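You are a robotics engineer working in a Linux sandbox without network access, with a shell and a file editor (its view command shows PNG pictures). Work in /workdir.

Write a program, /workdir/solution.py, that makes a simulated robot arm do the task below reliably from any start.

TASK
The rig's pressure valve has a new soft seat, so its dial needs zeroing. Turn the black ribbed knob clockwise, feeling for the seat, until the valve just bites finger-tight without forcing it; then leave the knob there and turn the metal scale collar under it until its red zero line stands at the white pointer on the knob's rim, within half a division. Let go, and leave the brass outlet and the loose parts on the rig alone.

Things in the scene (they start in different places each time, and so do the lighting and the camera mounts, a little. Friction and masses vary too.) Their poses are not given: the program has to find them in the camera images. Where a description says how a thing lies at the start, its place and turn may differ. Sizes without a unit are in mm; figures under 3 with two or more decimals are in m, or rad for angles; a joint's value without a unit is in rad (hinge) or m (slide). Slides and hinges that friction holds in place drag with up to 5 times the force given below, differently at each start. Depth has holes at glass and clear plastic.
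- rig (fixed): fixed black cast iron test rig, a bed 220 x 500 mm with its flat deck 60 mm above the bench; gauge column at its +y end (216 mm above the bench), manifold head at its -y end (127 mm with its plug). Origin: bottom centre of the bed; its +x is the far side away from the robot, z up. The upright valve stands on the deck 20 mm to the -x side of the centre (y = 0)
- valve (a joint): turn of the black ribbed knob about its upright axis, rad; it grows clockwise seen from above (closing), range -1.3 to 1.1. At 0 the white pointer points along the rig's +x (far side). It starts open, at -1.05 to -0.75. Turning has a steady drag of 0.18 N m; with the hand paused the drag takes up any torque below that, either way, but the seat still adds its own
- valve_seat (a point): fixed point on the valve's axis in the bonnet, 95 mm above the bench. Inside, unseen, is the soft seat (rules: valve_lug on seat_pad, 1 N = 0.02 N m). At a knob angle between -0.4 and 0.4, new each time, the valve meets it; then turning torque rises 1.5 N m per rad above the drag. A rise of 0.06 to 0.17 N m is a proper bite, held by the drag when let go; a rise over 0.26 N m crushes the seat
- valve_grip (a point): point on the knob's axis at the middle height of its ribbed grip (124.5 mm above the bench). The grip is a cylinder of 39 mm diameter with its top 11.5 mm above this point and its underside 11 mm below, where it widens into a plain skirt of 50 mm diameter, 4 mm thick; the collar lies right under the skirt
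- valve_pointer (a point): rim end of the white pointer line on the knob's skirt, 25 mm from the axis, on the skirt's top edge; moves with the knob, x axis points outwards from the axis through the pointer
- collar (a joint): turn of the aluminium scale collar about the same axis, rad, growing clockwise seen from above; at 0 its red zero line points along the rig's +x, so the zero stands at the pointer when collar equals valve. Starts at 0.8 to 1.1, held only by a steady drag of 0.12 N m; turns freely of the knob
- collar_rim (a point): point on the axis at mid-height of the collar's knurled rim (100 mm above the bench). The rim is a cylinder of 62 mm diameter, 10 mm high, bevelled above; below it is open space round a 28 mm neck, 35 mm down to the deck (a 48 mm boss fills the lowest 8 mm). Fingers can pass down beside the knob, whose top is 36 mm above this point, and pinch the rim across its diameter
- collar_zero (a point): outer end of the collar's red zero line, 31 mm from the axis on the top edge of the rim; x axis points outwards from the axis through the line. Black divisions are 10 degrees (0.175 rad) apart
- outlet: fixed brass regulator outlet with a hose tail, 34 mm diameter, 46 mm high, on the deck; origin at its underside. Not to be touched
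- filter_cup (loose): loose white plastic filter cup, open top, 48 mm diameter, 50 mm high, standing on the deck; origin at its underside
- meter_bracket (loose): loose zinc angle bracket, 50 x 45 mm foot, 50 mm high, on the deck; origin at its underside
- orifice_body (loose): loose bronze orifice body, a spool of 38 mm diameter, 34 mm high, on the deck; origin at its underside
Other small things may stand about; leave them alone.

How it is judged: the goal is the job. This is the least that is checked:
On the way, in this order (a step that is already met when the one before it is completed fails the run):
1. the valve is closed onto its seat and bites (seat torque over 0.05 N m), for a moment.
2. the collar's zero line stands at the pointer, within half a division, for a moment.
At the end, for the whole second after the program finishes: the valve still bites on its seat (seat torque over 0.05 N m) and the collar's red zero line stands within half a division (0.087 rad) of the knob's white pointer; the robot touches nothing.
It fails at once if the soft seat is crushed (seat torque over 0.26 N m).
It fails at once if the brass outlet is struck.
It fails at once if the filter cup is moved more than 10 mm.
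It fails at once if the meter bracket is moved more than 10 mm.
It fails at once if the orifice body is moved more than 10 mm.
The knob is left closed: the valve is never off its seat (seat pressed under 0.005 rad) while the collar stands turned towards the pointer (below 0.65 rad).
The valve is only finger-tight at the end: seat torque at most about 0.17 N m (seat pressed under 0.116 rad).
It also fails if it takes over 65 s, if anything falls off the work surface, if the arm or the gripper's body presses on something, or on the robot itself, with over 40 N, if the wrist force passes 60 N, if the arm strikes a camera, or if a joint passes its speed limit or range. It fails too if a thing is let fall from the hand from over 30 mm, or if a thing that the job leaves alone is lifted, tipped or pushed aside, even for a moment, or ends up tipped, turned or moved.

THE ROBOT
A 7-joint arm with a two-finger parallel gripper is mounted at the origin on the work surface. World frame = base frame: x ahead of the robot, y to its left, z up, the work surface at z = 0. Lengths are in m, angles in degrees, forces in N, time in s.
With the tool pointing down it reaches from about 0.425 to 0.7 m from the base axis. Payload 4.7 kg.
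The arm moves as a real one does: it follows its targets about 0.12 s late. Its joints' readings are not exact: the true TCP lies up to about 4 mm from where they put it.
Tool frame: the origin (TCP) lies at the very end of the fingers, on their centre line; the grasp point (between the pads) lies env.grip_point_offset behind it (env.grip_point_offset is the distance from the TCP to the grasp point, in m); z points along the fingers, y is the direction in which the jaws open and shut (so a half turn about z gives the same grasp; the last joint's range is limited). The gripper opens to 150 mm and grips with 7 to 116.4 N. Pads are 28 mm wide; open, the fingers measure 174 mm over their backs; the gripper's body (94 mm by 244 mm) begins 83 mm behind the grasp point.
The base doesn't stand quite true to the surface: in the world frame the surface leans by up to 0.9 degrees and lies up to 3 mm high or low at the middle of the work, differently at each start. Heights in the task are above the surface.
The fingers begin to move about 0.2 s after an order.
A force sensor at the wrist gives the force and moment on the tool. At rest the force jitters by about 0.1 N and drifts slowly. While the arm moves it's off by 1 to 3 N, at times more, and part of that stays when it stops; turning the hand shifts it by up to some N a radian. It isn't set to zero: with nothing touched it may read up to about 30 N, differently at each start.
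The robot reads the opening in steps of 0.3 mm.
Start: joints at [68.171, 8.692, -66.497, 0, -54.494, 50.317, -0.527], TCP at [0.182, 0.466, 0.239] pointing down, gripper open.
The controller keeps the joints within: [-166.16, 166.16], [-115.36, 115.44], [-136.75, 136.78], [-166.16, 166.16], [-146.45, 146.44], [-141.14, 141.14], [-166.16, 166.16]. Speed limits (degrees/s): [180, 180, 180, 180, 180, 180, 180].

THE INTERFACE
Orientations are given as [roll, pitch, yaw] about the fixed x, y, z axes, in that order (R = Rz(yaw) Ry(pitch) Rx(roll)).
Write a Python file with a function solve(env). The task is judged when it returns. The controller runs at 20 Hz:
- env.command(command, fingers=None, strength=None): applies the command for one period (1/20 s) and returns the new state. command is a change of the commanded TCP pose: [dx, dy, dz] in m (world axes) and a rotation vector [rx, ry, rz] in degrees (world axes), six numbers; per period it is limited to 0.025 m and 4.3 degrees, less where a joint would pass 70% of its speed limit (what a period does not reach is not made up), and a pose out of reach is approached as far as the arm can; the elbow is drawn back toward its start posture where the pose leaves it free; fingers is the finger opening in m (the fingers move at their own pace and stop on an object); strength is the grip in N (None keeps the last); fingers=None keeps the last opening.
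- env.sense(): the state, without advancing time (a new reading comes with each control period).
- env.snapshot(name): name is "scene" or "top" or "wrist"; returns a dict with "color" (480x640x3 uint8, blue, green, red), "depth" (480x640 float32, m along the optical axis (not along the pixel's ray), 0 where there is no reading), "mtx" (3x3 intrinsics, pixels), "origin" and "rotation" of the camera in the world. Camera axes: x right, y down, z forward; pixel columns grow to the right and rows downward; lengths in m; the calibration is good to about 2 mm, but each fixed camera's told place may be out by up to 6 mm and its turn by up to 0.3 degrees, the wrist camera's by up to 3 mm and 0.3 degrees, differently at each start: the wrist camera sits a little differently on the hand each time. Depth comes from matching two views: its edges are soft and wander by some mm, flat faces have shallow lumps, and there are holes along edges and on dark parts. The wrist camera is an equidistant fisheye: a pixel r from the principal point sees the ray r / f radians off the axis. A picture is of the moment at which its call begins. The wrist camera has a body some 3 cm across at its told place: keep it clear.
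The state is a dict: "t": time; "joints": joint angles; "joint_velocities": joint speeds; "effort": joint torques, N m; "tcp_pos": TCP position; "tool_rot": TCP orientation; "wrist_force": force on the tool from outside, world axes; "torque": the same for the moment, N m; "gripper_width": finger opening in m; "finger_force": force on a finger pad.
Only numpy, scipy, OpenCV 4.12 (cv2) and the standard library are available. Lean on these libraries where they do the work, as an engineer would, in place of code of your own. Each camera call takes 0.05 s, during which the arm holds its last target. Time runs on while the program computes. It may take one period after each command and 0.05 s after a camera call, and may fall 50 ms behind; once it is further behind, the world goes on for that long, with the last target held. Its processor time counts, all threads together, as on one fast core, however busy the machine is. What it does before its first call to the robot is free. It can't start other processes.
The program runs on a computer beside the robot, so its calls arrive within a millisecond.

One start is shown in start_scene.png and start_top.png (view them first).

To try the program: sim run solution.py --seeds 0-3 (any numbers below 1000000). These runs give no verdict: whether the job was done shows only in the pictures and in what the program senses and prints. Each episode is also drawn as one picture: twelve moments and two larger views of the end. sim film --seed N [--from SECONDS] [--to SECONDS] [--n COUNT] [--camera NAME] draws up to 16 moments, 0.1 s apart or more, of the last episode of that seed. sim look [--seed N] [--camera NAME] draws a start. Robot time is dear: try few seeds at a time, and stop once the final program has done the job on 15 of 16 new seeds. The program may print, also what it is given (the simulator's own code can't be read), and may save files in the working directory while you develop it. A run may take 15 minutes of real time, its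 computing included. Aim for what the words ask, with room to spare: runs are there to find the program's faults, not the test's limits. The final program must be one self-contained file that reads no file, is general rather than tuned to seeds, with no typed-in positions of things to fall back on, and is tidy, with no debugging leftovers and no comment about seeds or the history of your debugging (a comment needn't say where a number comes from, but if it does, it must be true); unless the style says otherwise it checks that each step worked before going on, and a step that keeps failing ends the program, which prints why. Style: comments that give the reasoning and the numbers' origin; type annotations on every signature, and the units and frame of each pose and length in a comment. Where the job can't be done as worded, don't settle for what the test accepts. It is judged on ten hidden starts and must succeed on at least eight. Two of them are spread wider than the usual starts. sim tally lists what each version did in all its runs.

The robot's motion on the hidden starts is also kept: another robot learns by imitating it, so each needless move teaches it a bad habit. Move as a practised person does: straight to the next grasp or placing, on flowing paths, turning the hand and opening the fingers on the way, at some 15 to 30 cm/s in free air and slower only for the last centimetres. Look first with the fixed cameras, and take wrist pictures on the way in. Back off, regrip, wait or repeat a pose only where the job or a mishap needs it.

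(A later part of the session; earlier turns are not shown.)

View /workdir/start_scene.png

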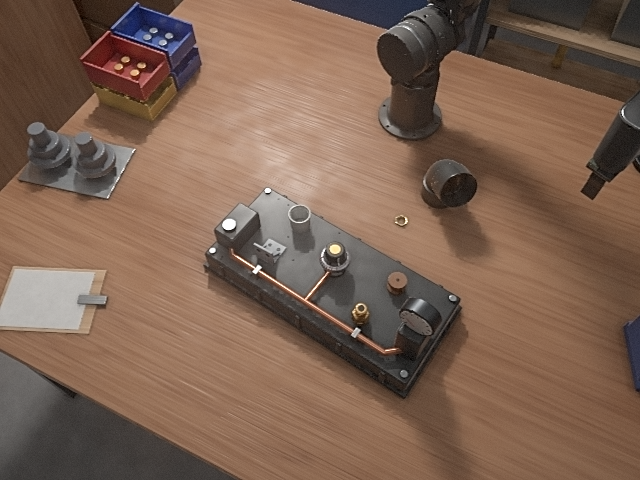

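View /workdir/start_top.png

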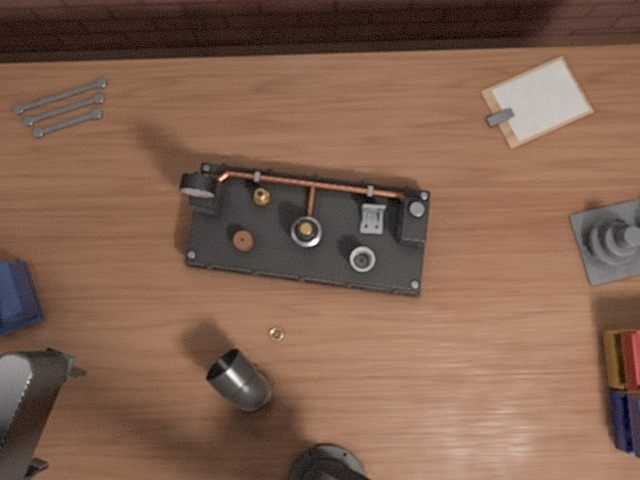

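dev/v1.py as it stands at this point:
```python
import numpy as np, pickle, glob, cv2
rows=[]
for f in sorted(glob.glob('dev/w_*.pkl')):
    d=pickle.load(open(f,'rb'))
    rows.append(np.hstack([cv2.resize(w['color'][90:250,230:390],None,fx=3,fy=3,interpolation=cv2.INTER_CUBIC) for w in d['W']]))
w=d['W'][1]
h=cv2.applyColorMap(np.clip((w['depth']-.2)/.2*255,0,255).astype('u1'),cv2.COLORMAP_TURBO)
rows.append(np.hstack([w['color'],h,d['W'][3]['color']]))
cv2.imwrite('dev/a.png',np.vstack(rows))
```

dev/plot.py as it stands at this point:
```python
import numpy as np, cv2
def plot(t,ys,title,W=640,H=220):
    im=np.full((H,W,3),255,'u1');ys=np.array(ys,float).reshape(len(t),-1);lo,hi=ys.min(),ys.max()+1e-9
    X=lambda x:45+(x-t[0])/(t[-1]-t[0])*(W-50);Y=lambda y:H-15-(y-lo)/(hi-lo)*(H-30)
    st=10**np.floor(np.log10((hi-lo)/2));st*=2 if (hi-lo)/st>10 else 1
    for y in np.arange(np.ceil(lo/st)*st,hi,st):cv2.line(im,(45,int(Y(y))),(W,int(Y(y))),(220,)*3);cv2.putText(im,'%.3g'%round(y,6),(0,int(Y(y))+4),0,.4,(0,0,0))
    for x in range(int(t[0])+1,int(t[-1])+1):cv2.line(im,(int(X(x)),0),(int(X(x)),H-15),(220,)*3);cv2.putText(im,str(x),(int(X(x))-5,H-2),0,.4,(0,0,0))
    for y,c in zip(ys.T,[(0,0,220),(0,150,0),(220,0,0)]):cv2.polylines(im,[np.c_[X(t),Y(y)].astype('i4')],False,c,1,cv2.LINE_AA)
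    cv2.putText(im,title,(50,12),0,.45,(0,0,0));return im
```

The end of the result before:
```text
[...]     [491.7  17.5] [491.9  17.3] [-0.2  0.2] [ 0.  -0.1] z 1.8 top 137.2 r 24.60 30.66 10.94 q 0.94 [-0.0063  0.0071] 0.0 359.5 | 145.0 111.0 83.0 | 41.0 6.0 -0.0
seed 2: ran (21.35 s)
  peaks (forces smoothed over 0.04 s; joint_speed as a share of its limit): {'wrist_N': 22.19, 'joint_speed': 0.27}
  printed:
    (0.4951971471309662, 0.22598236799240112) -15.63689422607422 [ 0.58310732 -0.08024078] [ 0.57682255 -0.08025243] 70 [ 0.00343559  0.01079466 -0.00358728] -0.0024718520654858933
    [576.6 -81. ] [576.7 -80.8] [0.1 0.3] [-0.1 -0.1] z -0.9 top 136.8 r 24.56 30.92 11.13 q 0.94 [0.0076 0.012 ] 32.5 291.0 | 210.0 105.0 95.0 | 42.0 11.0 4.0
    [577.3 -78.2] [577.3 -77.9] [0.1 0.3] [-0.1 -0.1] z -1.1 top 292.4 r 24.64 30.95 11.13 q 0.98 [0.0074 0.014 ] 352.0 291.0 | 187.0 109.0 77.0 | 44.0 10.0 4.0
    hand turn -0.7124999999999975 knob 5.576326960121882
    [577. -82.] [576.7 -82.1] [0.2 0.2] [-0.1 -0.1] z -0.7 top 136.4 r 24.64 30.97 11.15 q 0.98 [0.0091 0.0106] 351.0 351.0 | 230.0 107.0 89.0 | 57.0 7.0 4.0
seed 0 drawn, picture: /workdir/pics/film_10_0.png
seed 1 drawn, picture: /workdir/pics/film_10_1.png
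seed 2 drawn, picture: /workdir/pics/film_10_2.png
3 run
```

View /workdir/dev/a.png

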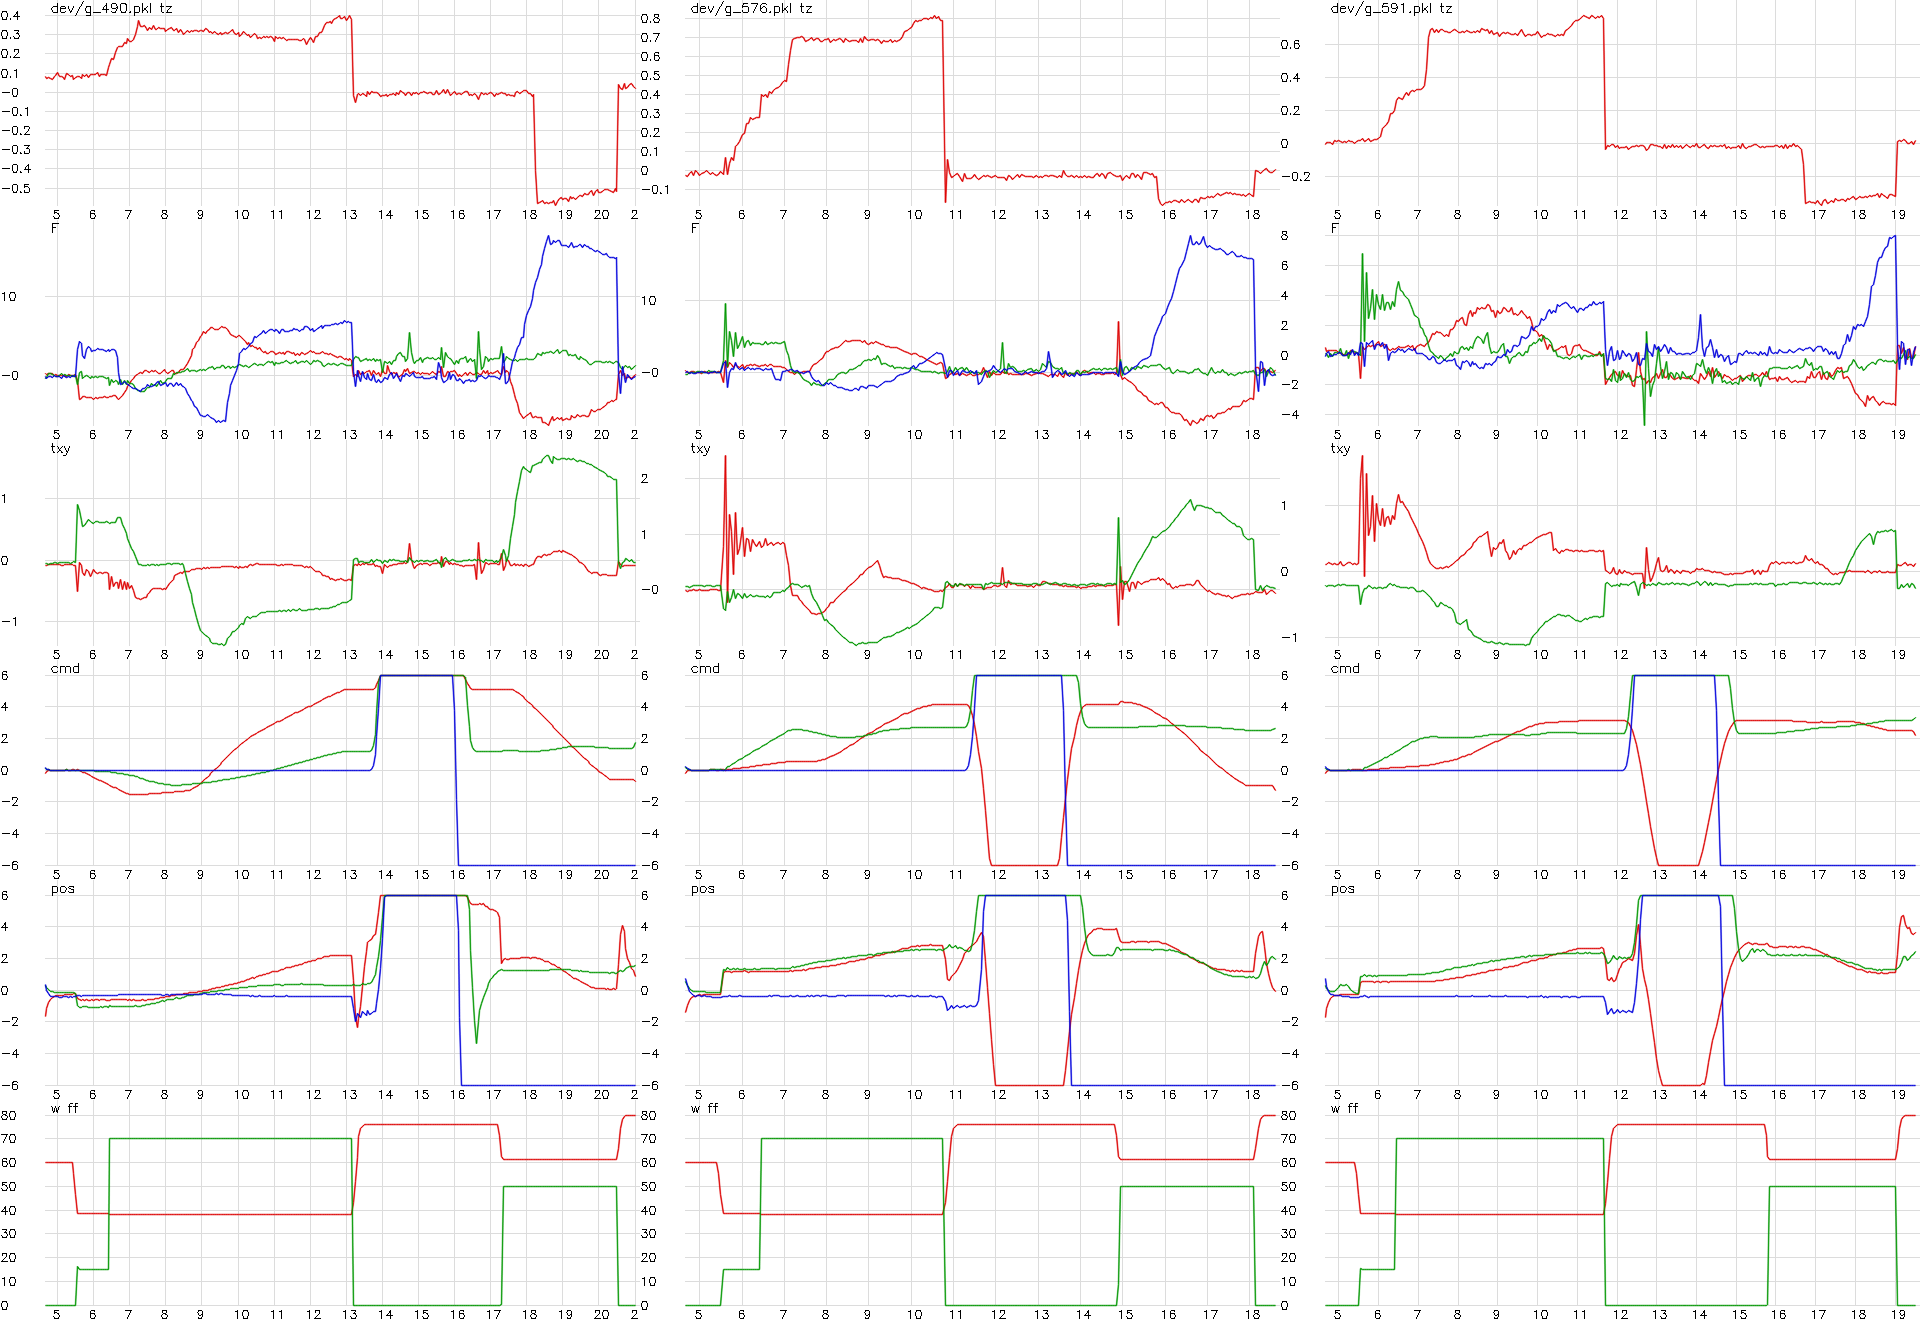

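```bash
cd /workdir; cat > dev/v1.py <<'E'
import numpy as np, pickle, glob, cv2
rows=[]
for f in sorted(glob.glob('dev/g_*.pkl')):
    d=pickle.load(open(f,'rb'))
    rows.append(np.hstack([cv2.resize(w['color'][90:230,240:380],None,fx=3,fy=3,interpolation=cv2.INTER_CUBIC) for w in d['W']]))
    L=d['log'];i=[l['tag'] for l in L].index('hold')
    print([round(float((l['tool_rot'][2]-l['cr'][2]+180)%360-180),2) for l in L[i-5:i+22]], np.diff([l['t'] for l in L[58:66]]))
cv2.imwrite('dev/a.png',np.vstack(rows))
E
python3 dev/v1.py
```

View /workdir/dev/a.png

View /workdir/pics/film_10_1.png

```text
[1.11, 1.11, 1.12, 1.12, 1.12, 0.45, 0.02, -0.21, -0.33, -0.38, -0.41, -0.42, -0.43, -0.43, -0.44, -0.44, -0.44, -0.45, -0.45, -1.03, -1.32, -1.15, -1.02, -0.92, -0.83, -0.77, -0.71] [0.05 0.05 0.05 0.1  0.05 0.05 0.05]
[1.47, 1.48, 1.48, 1.48, 1.49, 0.81, 0.38, 0.15, 0.04, -0.01, -0.04, -0.05, -0.06, -0.06, -0.06, -0.06, -0.06, -0.06, -0.06, -1.18, -0.39, -0.42, -0.37, -0.31, -0.26, -0.23, -0.19] [0.05 0.05 0.05 0.1  0.05 0.05 0.05]
[1.41, 1.41, 1.42, 1.43, 1.43, 0.76, 0.32, 0.1, -0.01, -0.06, -0.09, -0.1, -0.11, -0.11, -0.11, -0.11, -0.11, -0.11, -0.11, -1.25, -0.94, -0.91, -0.89, -0.87, -0.88, -0.88, -0.87] [0.05 0.05 0.05 0.1  0.05 0.05 0.05]
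```

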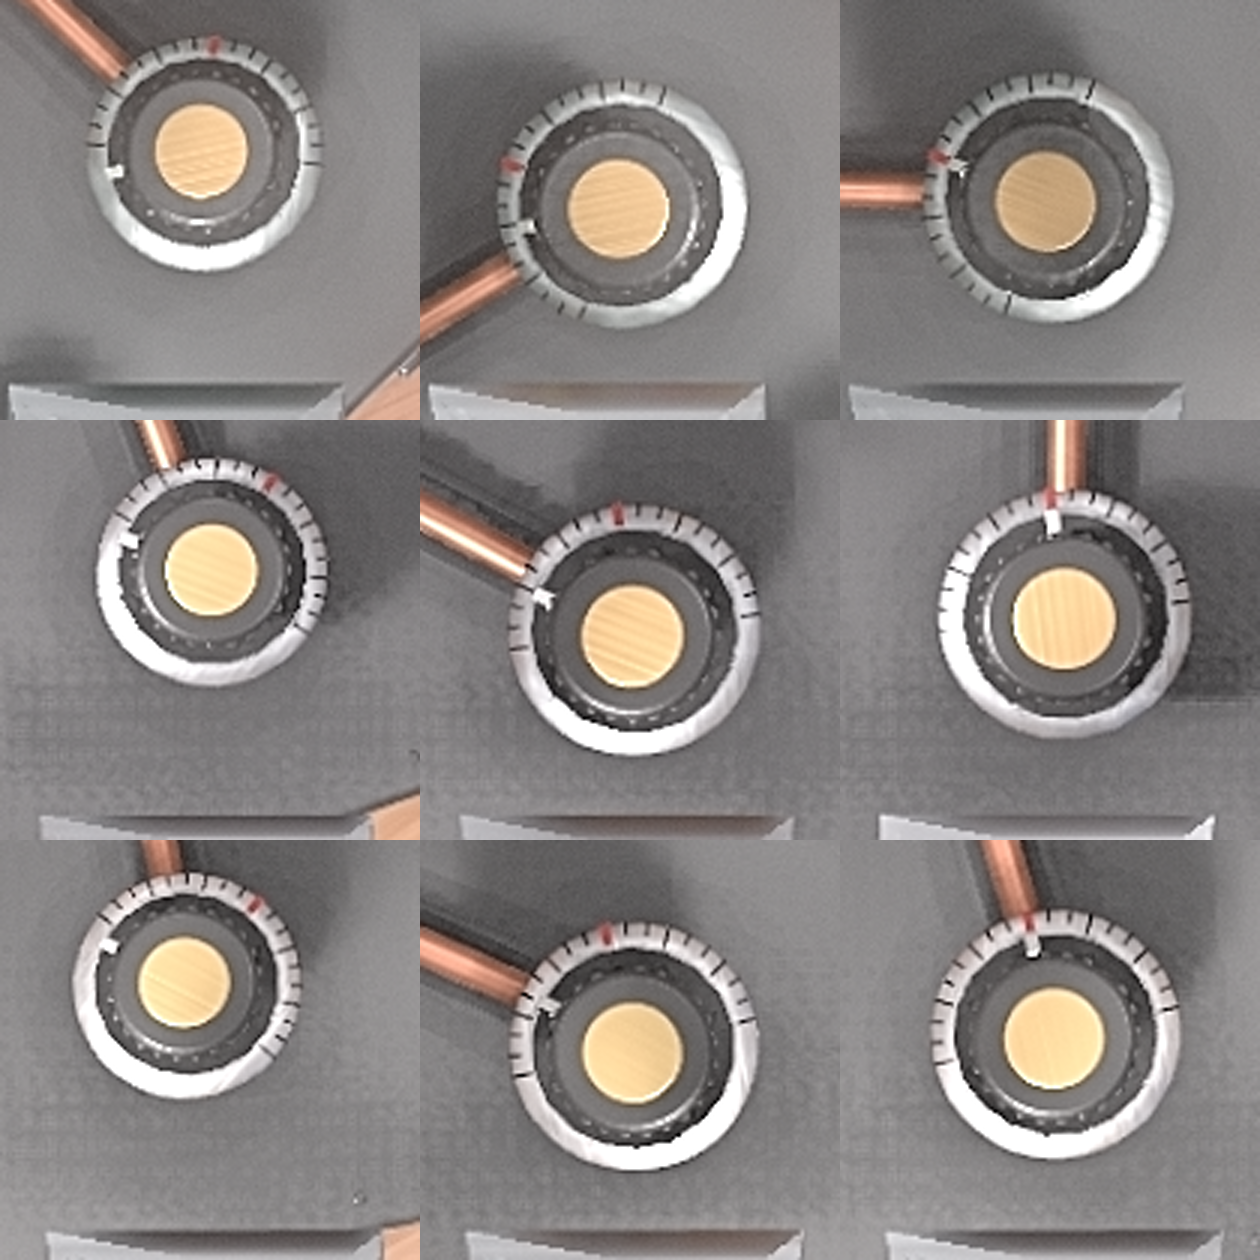

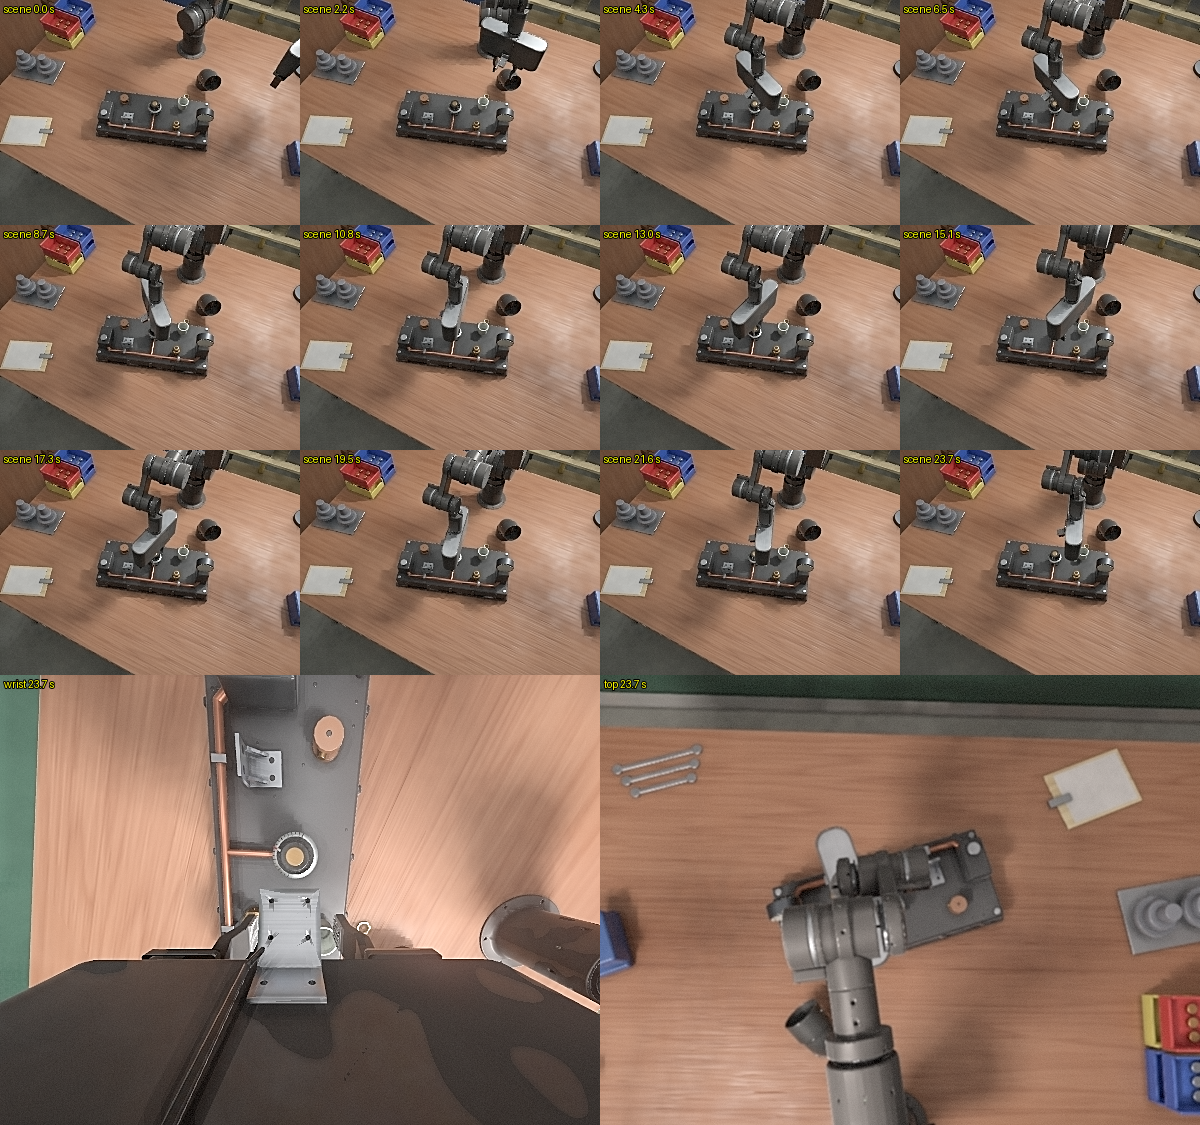

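```bash
cd /workdir; cat > solution.py <<'E'
"""Close the rig's valve finger-tight, then set the collar's zero at the knob's pointer.

A fixed camera finds the valve, and a wrist picture taken on the way in reads the dial.
The hand turns the knob clockwise until the wrist torque shows the bite, drops to the
collar and turns it back by the gap that is left. A picture from the end of the
withdrawal checks the result.

Units are m, rad, s, N and N m, and positions are in the world (base) frame, unless a
comment says otherwise. A "height" is measured up from the bench. A "bearing" is an angle
about world z from world +x, so a clockwise turn lowers it.
"""

from dataclasses import dataclass
from typing import Any

import cv2
import numpy as np
from scipy.interpolate import BPoly
from scipy.ndimage import binary_fill_holes, gaussian_filter1d
from scipy.optimize import least_squares
from scipy.spatial.transform import Rotation

Array = np.ndarray
Picture = dict[str, Any]
# Hand pose, world frame: TCP x, y, z (m); lean about x and about y (rad); heading (rad).
# The heading is the bearing from the TCP to the wrist camera, which is on the tool's -x.
Pose = np.ndarray
HEADING = 5

# The rig, from the task description (lengths and heights in m, angles in rad).
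BED_SIZE = (0.220, 0.500)
VALVE_SETBACK = 0.020  # from the bed's centre along the rig's -x
DECK_HEIGHT = 0.060
SCALE_HEIGHT = 0.107  # the bevel between the rim's top (0.105) and the skirt (0.1095)
SKIRT_HEIGHT = 0.1135
KNOB_TOP_HEIGHT = 0.136
KNOB_DIAMETER = 0.039
SKIRT_RADIUS = 0.025
COLLAR_DIAMETER = 0.062
VALVE_START = -0.90  # middles of the start ranges, clockwise from the rig's +x
COLLAR_START = 0.95
LAST_SEAT_ANGLE = 0.4
SEAT_STIFFNESS = 1.5  # N m per rad
PROPER_BITE = (0.06, 0.17)  # N m above the drag
BITE_ANGLE = sum(PROPER_BITE) / 2 / SEAT_STIFFNESS  # mid-range: 0.077 rad into the seat
ZERO_TOLERANCE = 0.05  # the 0.087 allowed, less a margin for reading the dial

# The robot. Its stated start is the controller's first target; the first readings lie
# some mm off it. The heading is joint 1 minus joint 7 of the stated start.
PERIOD = 0.05
START_POSE = np.array([0.182, 0.466, 0.239, 0.0, 0.0, np.radians(68.171 + 0.527)])
STILL = np.zeros(6)

# Fingertip heights (m) leave room for some 6 mm of camera and arm error either way.
KNOB_TIP_HEIGHT = 0.1215  # 8 mm above the skirt, with 14.5 mm of pad on the ribs
COLLAR_TIP_HEIGHT = 0.092  # 3 mm below the rim, 10 mm above the feed pipe seen in depth
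GRIP_CLEARANCE = 0.020  # opening beyond the part's diameter, m
# Five times the stated drag plus the bite is about 1 N m at the knob (0.6 at the collar);
# these grips (N) carry that down to a friction coefficient of a third.
KNOB_GRIP = 80.0
COLLAR_GRIP = 50.0
BUMP_FORCE = 20.0  # N; well above the sensor's error in motion, a third of the wrist limit

# A bracket on the hand hides the space between the fingers from the wrist camera, which
# sits 79 mm off the tool axis. With the TCP about that far short of the valve, the camera
# looks straight down on the whole dial.
LOOK_SETBACK = 0.075  # m, against the heading
LOOK_HEIGHT = 0.200  # m, of the TCP
FEEL_RATE = 0.25  # rad/s; the arm's 0.12 s lag is then 0.03 rad, under half the bite


class StepFailed(Exception):
    """A step of the job did not work; the message says why."""


@dataclass
class Dial:
    """Where the valve stands and how its two marks lie, in the world frame."""

    foot: Array  # where the valve's axis meets the bench, m
    lean: Array  # tilt of the axis about x and y, rad
    pointer: float  # bearing of the white pointer, rad
    zero: float  # bearing of the red zero line, rad


# ---------------------------------------------------------------- seeing


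def direction(bearing: float | Array) -> Array:
    """Level unit vector(s) along a bearing, world frame."""
    return np.stack([np.cos(bearing), np.sin(bearing), np.zeros_like(bearing)], axis=-1)


def camera_axes(picture: Picture) -> Array:
    """Rotation matrix from the camera frame to the world frame."""
    return Rotation.from_euler("xyz", picture["rotation"], degrees=True).as_matrix()


def point_cloud(picture: Picture, stride: int, fisheye: bool) -> Array:
    """World points (m) of every stride-th pixel that has a depth."""
    depth, mtx = picture["depth"][::stride, ::stride], picture["mtx"]
    rows, cols = np.nonzero(depth)
    rays = (stride * np.c_[cols, rows] - mtx[:2, 2]) / np.diag(mtx)[:2]
    if fisheye:
        off_axis = np.maximum(np.linalg.norm(rays, axis=1, keepdims=True), 1e-9)
        rays *= np.tan(off_axis) / off_axis
    points = np.c_[rays, np.ones(len(rays))] * depth[rows, cols, None]
    return points @ camera_axes(picture).T + picture["origin"]


def above(points: Array, plane: Array) -> Array:
    """How far (m) world points lie above the plane (a, b, c): z = a x + b y + c."""
    return points[:, 2] - points[:, :2] @ plane[:2] - plane[2]


def fit_level_plane(points: Array, z_guess: float) -> Array:
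    """The main near-level plane around world z_guess (m); narrowing bands shed clutter."""
    plane = np.array([0.0, 0.0, z_guess])
    for band in (0.025, 0.012, 0.006, 0.004):
        near = points[np.abs(above(points, plane)) < band]
        if len(near) < 100:
            raise StepFailed("no flat surface where the bench or deck should be")
        plane = np.linalg.lstsq(np.c_[near[:, :2], np.ones(len(near))], near[:, 2])[0]
    return plane


def find_valve_foot(points: Array, bench: Array, guess: Array) -> Array:
    """The bench point (world, m) under the knob's top, sought around guess (world x, y)."""
    # Within 45 mm of the valve, only the knob comes within 14 mm of its top's height.
    near = np.linalg.norm(points[:, :2] - guess, axis=1) < 0.045
    top = points[near & (np.abs(above(points, bench) - KNOB_TOP_HEIGHT) < 0.014)]
    if len(top) < 12:
        raise StepFailed("no knob where the valve should stand")
    centre = top[:, :2].mean(axis=0)
    return np.r_[centre, centre @ bench[:2] + bench[2]]


def find_bed(points: Array, bench: Array) -> tuple[Array, float]:
    """Centre (world x, y, m) of the rig's bed, and the bearing of the rig's +x."""
    cell = 0.005  # m per cell of the plan view, about the spacing of the points
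    raised = points[above(points, bench) > 0.75 * DECK_HEIGHT, :2]
    corner = points[:, :2].min(axis=0)
    cols, rows = ((raised - corner) / cell).astype(int).T
    plan = np.zeros((np.ptp(points[:, 1::-1], axis=0) / cell).astype(int) + 1, np.uint8)
    plan[rows, cols] = 1
    plan = binary_fill_holes(cv2.morphologyEx(plan, cv2.MORPH_CLOSE, np.ones((3, 3))))
    # A 145 mm disc fits in the bed but not in the clutter that may stand against it.
    disc = cv2.getStructuringElement(cv2.MORPH_ELLIPSE, (29, 29))
    plan = cv2.morphologyEx(plan.astype(np.uint8), cv2.MORPH_OPEN, disc)
    for outline in cv2.findContours(plan, cv2.RETR_EXTERNAL, cv2.CHAIN_APPROX_SIMPLE)[0]:
        centre, size, degrees = cv2.minAreaRect(outline)
        if np.allclose(cell * np.sort(size), BED_SIZE, atol=0.04):
            # The rig's +x runs along the short side, away from the robot.
            degrees += 90 * (size[0] > size[1])
            return corner + cell * (np.array(centre) + 0.5), np.radians((degrees + 90) % 180 - 90)
    raise StepFailed("nothing on the bench has the size of the rig")


def survey(env: Any) -> tuple[Dial, float]:
    """A rough dial, marks at their usual start, and the rig's bearing, from a fixed camera."""
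    for camera in ("top", "scene"):
        points = point_cloud(env.snapshot(camera), stride=2, fisheye=False)
        # Ahead of the robot, out to its 0.7 m reach plus half a rig.
        points = points[(points[:, 0] > 0.1) & (np.linalg.norm(points[:, :2], axis=1) < 1.0)]
        try:
            bench = fit_level_plane(points[::5], 0.0)
            centre, bearing = find_bed(points, bench)
            foot = find_valve_foot(points, bench, centre - VALVE_SETBACK * direction(bearing)[:2])
            return Dial(foot, np.zeros(2), bearing - VALVE_START, bearing - COLLAR_START), bearing
        except StepFailed as why:
            print(f"{camera} camera: {why}")
    raise StepFailed("neither fixed camera shows the valve")


def unroll(picture: Picture, centre: Array, radii: Array, bearings: Array) -> Array:
    """Wrist picture's colours [radius, bearing, BGR] on level circles round centre (world, m)."""
    points = centre + radii[:, None, None] * direction(bearings)
    seen = (points - picture["origin"]) @ camera_axes(picture)  # camera frame, m
    rays = (seen[..., :2] / seen[..., 2:]).reshape(1, -1, 2)
    pixels = cv2.fisheye.distortPoints(rays, picture["mtx"], np.zeros(4))
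    pixels = pixels.reshape(len(radii), -1, 2).astype(np.float32)
    return cv2.remap(picture["color"], pixels, None, cv2.INTER_LINEAR).astype(float)


def skirt_offset(picture: Picture, centre: Array, search: float) -> tuple[Array, float]:
    """Shift (world, m) from centre to the skirt's own, and the share of its edge that agrees.

    The edge is the step from black skirt to bright collar, sought +-search (m) radially.
    """
    bearings = np.linspace(0.0, 2 * np.pi, 90, endpoint=False)
    radii = SKIRT_RADIUS + np.arange(-search, search, 0.0002)
    grey = unroll(picture, centre, radii, bearings).mean(axis=2)
    step = gaussian_filter1d(grey, 2.5, axis=0, order=1, mode="nearest")
    edge_mm = 1000 * radii[step.argmax(axis=0), None] * direction(bearings)[:, :2]

    def misses(circle_mm: Array) -> Array:
        return np.linalg.norm(edge_mm - circle_mm[:2], axis=1) - circle_mm[2]

    # A pixel is 0.8 mm here; edge points that miss by more are glints or shadows.
    fit = least_squares(misses, [0.0, 0.0, 1000 * SKIRT_RADIUS], loss="cauchy", f_scale=0.4)
    return np.r_[fit.x[:2] / 1000, 0.0], float(np.mean(np.abs(fit.fun) < 0.8))


def find_mark(picture: Picture, centre: Array, radii: tuple[float, float],
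              tint: tuple[float, float, float], expected: float, name: str) -> float:
    """Bearing of the radial line between radii (m) that stands out in tint (BGR weights)."""
    # Three times the +-0.15 rad by which the marks' starts vary, and a little more.
    bearings = expected + np.arange(-0.5, 0.5, 0.005)
    profile = (unroll(picture, centre, np.linspace(*radii, 7), bearings) @ tint).mean(axis=0)
    # The lines are about 0.1 rad wide. Comparing that width with its surroundings keeps
    # a line in shadow ahead of a broad highlight.
    ridge = gaussian_filter1d(profile, 8) - gaussian_filter1d(profile, 32)
    if ridge.max() < 8.0:  # grey levels
        raise StepFailed(f"the {name} cannot be made out")
    return float(bearings[ridge.argmax()])


def read_dial(picture: Picture, expected: Dial) -> Dial:
    """Measure the dial in a wrist picture taken from above it."""
    points = point_cloud(picture, stride=5, fisheye=True)
    reach = np.linalg.norm(points[:, :2] - expected.foot[:2], axis=1)
    # The deck between the collar and the rig's ends gives the height and the axis' lean.
    deck = fit_level_plane(points[(reach > 0.045) & (reach < 0.2)], expected.foot[2] + DECK_HEIGHT)
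    foot = find_valve_foot(points, deck - [0, 0, DECK_HEIGHT], expected.foot[:2])
    # Depth edges wander by some mm, so the colour picture sets the centre.
    for search in (0.005, 0.002):
        shift, agreement = skirt_offset(picture, foot + [0, 0, SKIRT_HEIGHT], search)
        foot += shift
    if agreement < 0.6:
        raise StepFailed("the knob's skirt cannot be made out")
    # The pointer lies between the ribs and the skirt's edge, the zero between that and the rim.
    pointer = find_mark(picture, foot + [0, 0, SKIRT_HEIGHT], (0.0205, 0.0235), (0.5, 0.5, 0.0),
                        expected.pointer, "white pointer")
    zero = find_mark(picture, foot + [0, 0, SCALE_HEIGHT], (0.0265, 0.0295), (0.0, -1.0, 1.0),
                     expected.zero, "red zero line")
    return Dial(foot, np.array([deck[1], -deck[0]]), pointer, zero)


# ---------------------------------------------------------------- moving


def orientation(pose: Pose) -> Rotation:
    """Tool-to-world rotation of a pose: fingers down along the leaning axis."""
    upright = Rotation.from_euler("xz", [np.pi, pose[HEADING] + np.pi])
    return Rotation.from_rotvec([pose[3], pose[4], 0.0]) * upright


def smooth_path(start: Array, end: Array, seconds: float,
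                start_rate: Array = STILL, end_rate: Array = STILL) -> Array:
    """Minimum-jerk poses, one per period after start; rates are pose change per second."""
    steps = int(np.ceil(seconds / PERIOD))
    curve = BPoly.from_derivatives([0.0, steps * PERIOD],
                                   [[start, start_rate, STILL], [end, end_rate, STILL]])
    return curve(PERIOD * np.arange(1, steps + 1))


def look_pose(dial: Dial, heading: float) -> Pose:
    """The pose at this heading that has the wrist camera over the dial."""
    return np.r_[dial.foot - LOOK_SETBACK * direction(heading) + [0, 0, LOOK_HEIGHT],
                 dial.lean, heading]


class Hand:
    """Keeps the commanded pose, since the controller takes only changes of it."""

    def __init__(self, env: Any) -> None:
        self.env = env
        self.state = env.sense()
        self.target = START_POSE.copy()
        self.free_force = self.state["wrist_force"]  # reading with nothing touched, N, world

    def step(self, pose: Pose, opening: float | None = None, grip: float | None = None) -> None:
        """Command a pose, and optionally an opening (m) and a grip (N), for one period."""
        turn = (orientation(pose) * orientation(self.target).inv()).as_rotvec(degrees=True)
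        self.state = self.env.command(np.r_[pose[:3] - self.target[:3], turn], opening, grip)
        self.target = pose.copy()

    def load(self) -> Array:
        """Contact force on the tool (N, world axes)."""
        return self.state["wrist_force"] - self.free_force

    def heading(self) -> float:
        """Measured heading (rad), unwrapped to lie beside the commanded one."""
        commanded = self.target[HEADING]
        return commanded + (np.radians(self.state["tool_rot"][2]) - commanded) % (2 * np.pi) - np.pi

    def follow(self, path: Array, opening: float | None = None, guarded: bool = False) -> None:
        """Run along a path of poses; a guarded run ends as soon as the fingers hit something."""
        for pose in path:
            self.step(pose, opening)
            if guarded and self.load()[2] > BUMP_FORCE:
                raise StepFailed("the fingers met something on the way down")

    def twist(self, heading: float) -> None:
        """Command a heading for one period, letting the held part decide the hand's place."""
        # The valve is fixed and the hand is never quite on its axis. Drawing the target to
        # where the hand really is, and 0.1 mm per N with the load, keeps side forces from
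        # building up and posing as torque.
        give = 0.25 * (self.state["tcp_pos"] - self.target[:3]) + 1e-4 * self.load()
        self.step(np.r_[self.target[:3] + np.clip(give, -5e-4, 5e-4), self.target[3:5], heading])
        if np.linalg.norm(self.load()) > 2 * BUMP_FORCE:
            raise StepFailed("the hand is straining against the valve")

    def pinch(self, diameter: float, grip: float, name: str) -> None:
        """Close on a round part with grip (N), and check by its diameter (m) that it is the one."""
        # The fingers take 0.2 s to start, which is time to settle and zero the force.
        for _ in range(3):
            self.step(self.target, diameter - GRIP_CLEARANCE, grip)
        self.free_force = self.state["wrist_force"]
        for _ in range(round(1.5 / PERIOD)):
            self.step(self.target)
            # Grip, skirt and rim differ by 11 mm or more, so 4 mm tells them apart.
            fits = abs(self.state["gripper_width"] - diameter) < 0.004
            if fits and self.state["finger_force"] > 0.8 * grip:
                return
        raise StepFailed(f"no hold on the {name}: the fingers stopped at "
                         f"{1000 * self.state['gripper_width']:.0f} mm")

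    def release(self) -> None:
        """Open wide enough for the collar, returning once the fingers clear the whole dial."""
        for _ in range(round(1.5 / PERIOD)):
            self.step(self.target, COLLAR_DIAMETER + GRIP_CLEARANCE)
            if self.state["gripper_width"] > COLLAR_DIAMETER + GRIP_CLEARANCE / 4:
                return
        raise StepFailed("the fingers do not open")

    def withdraw(self, dial: Dial) -> None:
        """Let go and leave up and back, which also brings the camera over the dial."""
        self.release()
        self.follow(smooth_path(self.target, look_pose(dial, self.target[HEADING]), 1.0))


# ---------------------------------------------------------------- the job


def look(hand: Hand, expected: Dial) -> Dial:
    """Read the dial from here; if that fails, try once more with the arm at rest."""
    try:
        return read_dial(hand.env.snapshot("wrist"), expected)
    except StepFailed as why:
        print(f"Looking again: {why}")
    hand.follow(smooth_path(hand.target, hand.target, 0.4))
    return read_dial(hand.env.snapshot("wrist"), expected)


def take_knob(hand: Hand, rough: Dial) -> Dial:
    """Sweep in to the knob, reading the dial in passing, and grip it."""
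    # The hand comes from the robot's left with the camera leading. Arriving 0.5 rad short
    # of radial keeps that curve gentle and leaves the last joint room for both turns.
    heading = np.arctan2(rough.foot[1], rough.foot[0]) - 0.5
    viewpoint = look_pose(rough, heading)
    # It passes the viewpoint at 0.1 m/s, already aimed down at the knob, which also arches
    # the sweep above the gauge column. The 0.17 m/s mean speed peaks at about 0.3 m/s.
    rate = np.r_[0.065 * direction(heading) - [0, 0, 0.075], 0, 0, 0]
    seconds = np.linalg.norm(viewpoint[:3] - hand.target[:3]) / 0.17
    hand.follow(smooth_path(hand.target, viewpoint, seconds, end_rate=rate),
                opening=KNOB_DIAMETER + GRIP_CLEARANCE)
    for _ in range(2):
        dial = look(hand, rough)
        hand.free_force = hand.state["wrist_force"]
        grasp = np.r_[dial.foot + [0, 0, KNOB_TIP_HEIGHT], dial.lean, heading]
        try:
            hand.follow(smooth_path(hand.target, grasp, 1.5, start_rate=rate), guarded=True)
            hand.pinch(KNOB_DIAMETER, KNOB_GRIP, "knob")
            return dial
        except StepFailed as why:
            print(f"Backing off: {why}")
            hand.withdraw(dial)
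            rate = STILL
    raise StepFailed("the knob could not be gripped")


def locate_seat(turns: Array, torques: Array) -> float:
    """The turn (rad) at which the seat began to press; about the latest turn if it has not.

    The torque is fitted as an unknown drag, a slight slope (the sensor shifts as the hand
    turns) and the seat's known ramp. A fit is far steadier than any single reading.
    """
    recent = turns > turns[-1] - 0.35  # short enough for the sensor's shift to be straight
    turns, torques = turns[recent], torques[recent]
    onsets = turns[-1] - np.arange(0.0, 2 * BITE_ANGLE, 0.002)
    drags = torques[:, None] - SEAT_STIFFNESS * np.maximum(turns[:, None] - onsets, 0.0)
    # The last row holds the slope near zero while readings are few: it weighs 0.01 N m of
    # noise against the 0.1 N m per rad or so by which the sensor shifts.
    line = np.vstack([np.c_[np.ones(len(turns)), turns], [0.0, 0.1]])
    misfits = np.linalg.lstsq(line, np.vstack([drags, np.zeros(len(onsets))]))[1]
    return float(onsets[misfits.argmin()])


def close_valve(hand: Hand, valve_angle: float) -> float:
    """Turn the held knob on from valve_angle until it bites; return the clockwise turn (rad)."""
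    first_target, first_heading = hand.target[HEADING], hand.heading()
    limit = LAST_SEAT_ANGLE + BITE_ANGLE + 0.15 - valve_angle  # 0.15 rad for the rig's bearing
    samples: list[tuple[float, float]] = []  # clockwise turn (rad), resisting torque (N m)
    ordered = pressed = 0.0  # rad: turn commanded so far, and turn into the seat
    for tick in range(round((limit / FEEL_RATE + 2.0) / PERIOD)):
        turned = first_heading - hand.heading()
        if turned > 0.06:  # by now the grip has wound up and the drag is steady
            samples.append((turned, hand.state["torque"][2]))
        if len(samples) > 10:  # 0.2 rad in all; the seat is at least 0.35 rad away
            pressed = turned - locate_seat(*np.transpose(samples))
        if pressed > BITE_ANGLE - 0.005:
            break
        if ordered > limit:
            raise StepFailed("no seat was felt in the range where it must lie")
        # Counting the turn that the lagging arm still owes, the hand eases into the bite
        # and never overshoots it. It takes five periods to reach full rate.
        to_go = BITE_ANGLE - pressed - (ordered - turned)
        ordered += np.clip(0.5 * to_go, 0.0005, FEEL_RATE * PERIOD * min(1.0, (tick + 1) / 5))
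        hand.twist(first_target - ordered)
    bite = SEAT_STIFFNESS * pressed
    if not PROPER_BITE[0] < bite < PROPER_BITE[1]:
        raise StepFailed(f"the knob stopped with a seat torque of {bite:.3f} N m")
    print(f"Valve bites with {bite:.3f} N m after a turn of {turned:.3f} rad")
    return turned


def turn_collar(hand: Hand, gap: float) -> None:
    """Turn the held collar anticlockwise by gap (rad), at under 1.3 rad/s."""
    goal = hand.target + np.r_[np.zeros(HEADING), gap]
    for pose in smooth_path(hand.target, goal, 0.6 + 1.1 * abs(gap)):
        hand.twist(pose[HEADING])


def zero_collar(hand: Hand, dial: Dial) -> None:
    """From a hold on the knob, bring the zero line to the pointer, withdraw and check it."""
    # Holding the knob has centred the hand better than the camera can. The collar must go
    # back the way the knob came, so the hand drops straight down without unwinding.
    place = np.r_[hand.state["tcp_pos"][:2], dial.foot[2] + COLLAR_TIP_HEIGHT]  # TCP, world, m
    hand.release()
    for _ in range(3):
        seconds = 0.5 + np.linalg.norm(place - hand.target[:3]) / 0.15
        try:
            hand.follow(smooth_path(hand.target, np.r_[place, hand.target[3:]], seconds),
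                        guarded=True)
            hand.pinch(COLLAR_DIAMETER, COLLAR_GRIP, "collar")
        except StepFailed as why:
            print(f"Backing off: {why}")
        else:
            turn_collar(hand, dial.pointer - dial.zero)
            dial.zero = dial.pointer
        hand.withdraw(dial)
        dial = look(hand, dial)
        print(f"Zero line stands {dial.zero - dial.pointer:+.3f} rad from the pointer")
        if abs(dial.zero - dial.pointer) < ZERO_TOLERANCE:
            return
        place = dial.foot + [0, 0, COLLAR_TIP_HEIGHT]
    raise StepFailed("the zero line could not be brought to the pointer")


def solve(env: Any) -> None:
    """Do the job, or let go and say why it could not be done."""
    hand = Hand(env)
    try:
        rough, rig_bearing = survey(env)
        dial = take_knob(hand, rough)
        dial.pointer -= close_valve(hand, valve_angle=rig_bearing - dial.pointer)
        zero_collar(hand, dial)
        print("Done: the valve is seated and its dial zeroed")
    except StepFailed as why:
        print(f"Stopped: {why}")
        hand.follow(smooth_path(hand.target, hand.target, 0.5), COLLAR_DIAMETER + GRIP_CLEARANCE)
E
cat > dev/wrap.py <<'E'

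_solve=solve
def solve(env):
    import pickle
    class W:
        log=[];pics=[]
        def sense(s):return env.sense()
        def command(s,c,f=None,g=None):
            r=env.command(c,f,g);s.log.append(dict(r,c=np.array(c)));return r
        def snapshot(s,n):
            p=env.snapshot(n);s.pics.append((n,p));return p
    w=W();w.log=[];w.pics=[]
    _solve(w)
    k='%d'%(abs(w.pics[0][1]['origin'][1])*1e6);print('id',k,'valve',w.log[120]['tcp_pos'].round(3))
    pickle.dump(dict(log=w.log,pics=w.pics),open('/workdir/dev/r_%s.pkl'%k,'wb'))
E
cat > dev/an.py <<'E'
from plot import *
import glob,pickle,sys,os
sys.path.insert(0,'/workdir');sys.dont_write_bytecode=True
cols=[];th=[]
for f in sorted(glob.glob('dev/r_*.pkl'),key=os.path.getmtime)[-int(sys.argv[1]):]:
    d=pickle.load(open(f,'rb'));L=d['log'];g=lambda k:np.array([l[k] for l in L]);t=g('t')
    yaw=np.unwrap(np.radians(g('tool_rot')[:,2]));tz=g('torque')[:,2];F=g('wrist_force')
    k=np.nonzero((g('finger_force')>75)&(g('gripper_width')<.045))[0];F=F-F[k[0]-4];t0=tz[k[0]-8:k[0]-3].mean()
    x=yaw[k[0]]-yaw[k];y=tz[k];m=(x>.06)&(x>x[-1]-.45);x,y=x[m],y[m];best=[]
    for o in np.arange(x[-1]-.2,x[-1]-.02,.001):
        c,r=np.linalg.lstsq(np.c_[x*0+1,x-o,np.maximum(x-o,0)],y)[:2];best.append((r[0],o,*c))
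    r,o,a,b,s=min(best);kc=(g('finger_force')>40)&(g('gripper_width')>.055)
    print(f,'pressed %.3f rise %.3f slope %.2f drift %.2f drag %.2f rms %.3f | F knob %.1f collar %.1f | gap %.2f j7 %d..%d'%(x.max()-o,s*(x.max()-o),s,b,a-t0,(r/len(x))**.5,np.linalg.norm(F[k],axis=1).max(),np.linalg.norm(F[kc],axis=1).max(),np.diff(t).max(),g('joints')[:,6].min(),g('joints')[:,6].max()))
    P=g('tcp_pos');cp=np.array([.182,.466,.239])+g('c')[:,:3].cumsum(0)
    cols.append(np.vstack([plot(t,tz,f+' tz'),plot(t,F,'F'),plot(t,np.clip((cp-cp[k[0]])*1e3,-6,6),'cmd'),plot(t,np.clip((P-cp[k[0]])*1e3,-6,6),'pos'),plot(t,np.c_[np.linalg.norm(np.gradient(P,t,axis=0),axis=1),P[:,2]],'speed z'),plot(t,np.c_[g('gripper_width')*1e3,g('finger_force'),g('joints')[:,6]],'w ff j7')]))
    W=[p for n,p in d['pics'] if n=='wrist'];th.append(np.hstack([cv2.resize(w['color'][90:210,250:370],None,fx=2,fy=2,interpolation=cv2.INTER_CUBIC) for w in (W[0],W[-1])]))
cv2.imwrite('dev/a.png',np.hstack(cols[-3:]))
while len(th)%4:th.append(th[0]*0)
cv2.imwrite('dev/b.png',np.vstack([np.hstack(th[i:i+4]) for i in range(0,len(th),4)]))
E
cat > dev/t2.py <<'E'
import sys,glob,pickle,time;sys.path.insert(0,'/workdir');sys.dont_write_bytecode=True
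from solution import *
class E:
    def __init__(s,p):s.p=p
    def snapshot(s,n):return s.p
for f in sorted(glob.glob('dev/s_*.pkl')):
    d=pickle.load(open(f,'rb'))
    for n in('top','scene'):print(survey(E(d[n])))
for f in sorted(glob.glob('dev/g_*.pkl')):
    d=pickle.load(open(f,'rb'));r=survey(E(d['top']))[0];t=time.process_time();x=read_dial(d['W'][0],r);print(x,time.process_time()-t)
E
python3 dev/t2.py && cat solution.py dev/wrap.py > dev/run.py && sim run dev/run.py --seeds 1-3 && python3 dev/an.py 3
```

View /workdir/dev/a.png

```text
(Dial(foot=array([ 0.48997601,  0.01654031, -0.00711653]), lean=array([0., 0.]), pointer=np.float64(1.2147576443664065), zero=np.float64(-0.6352423556335934)), np.float64(0.3147576443664065))
top camera: nothing on the bench has the size of the rig
scene camera: nothing on the bench has the size of the rig
Traceback (most recent call last):
  File "/workdir/dev/t2.py", line 8, in <module>
    for n in('top','scene'):print(survey(E(d[n])))
                                  ~~~~~~^^^^^^^^^
  File "/workdir/solution.py", line 172, in survey
    raise StepFailed("neither fixed camera shows the valve")
solution.StepFailed: neither fixed camera shows the valve
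```

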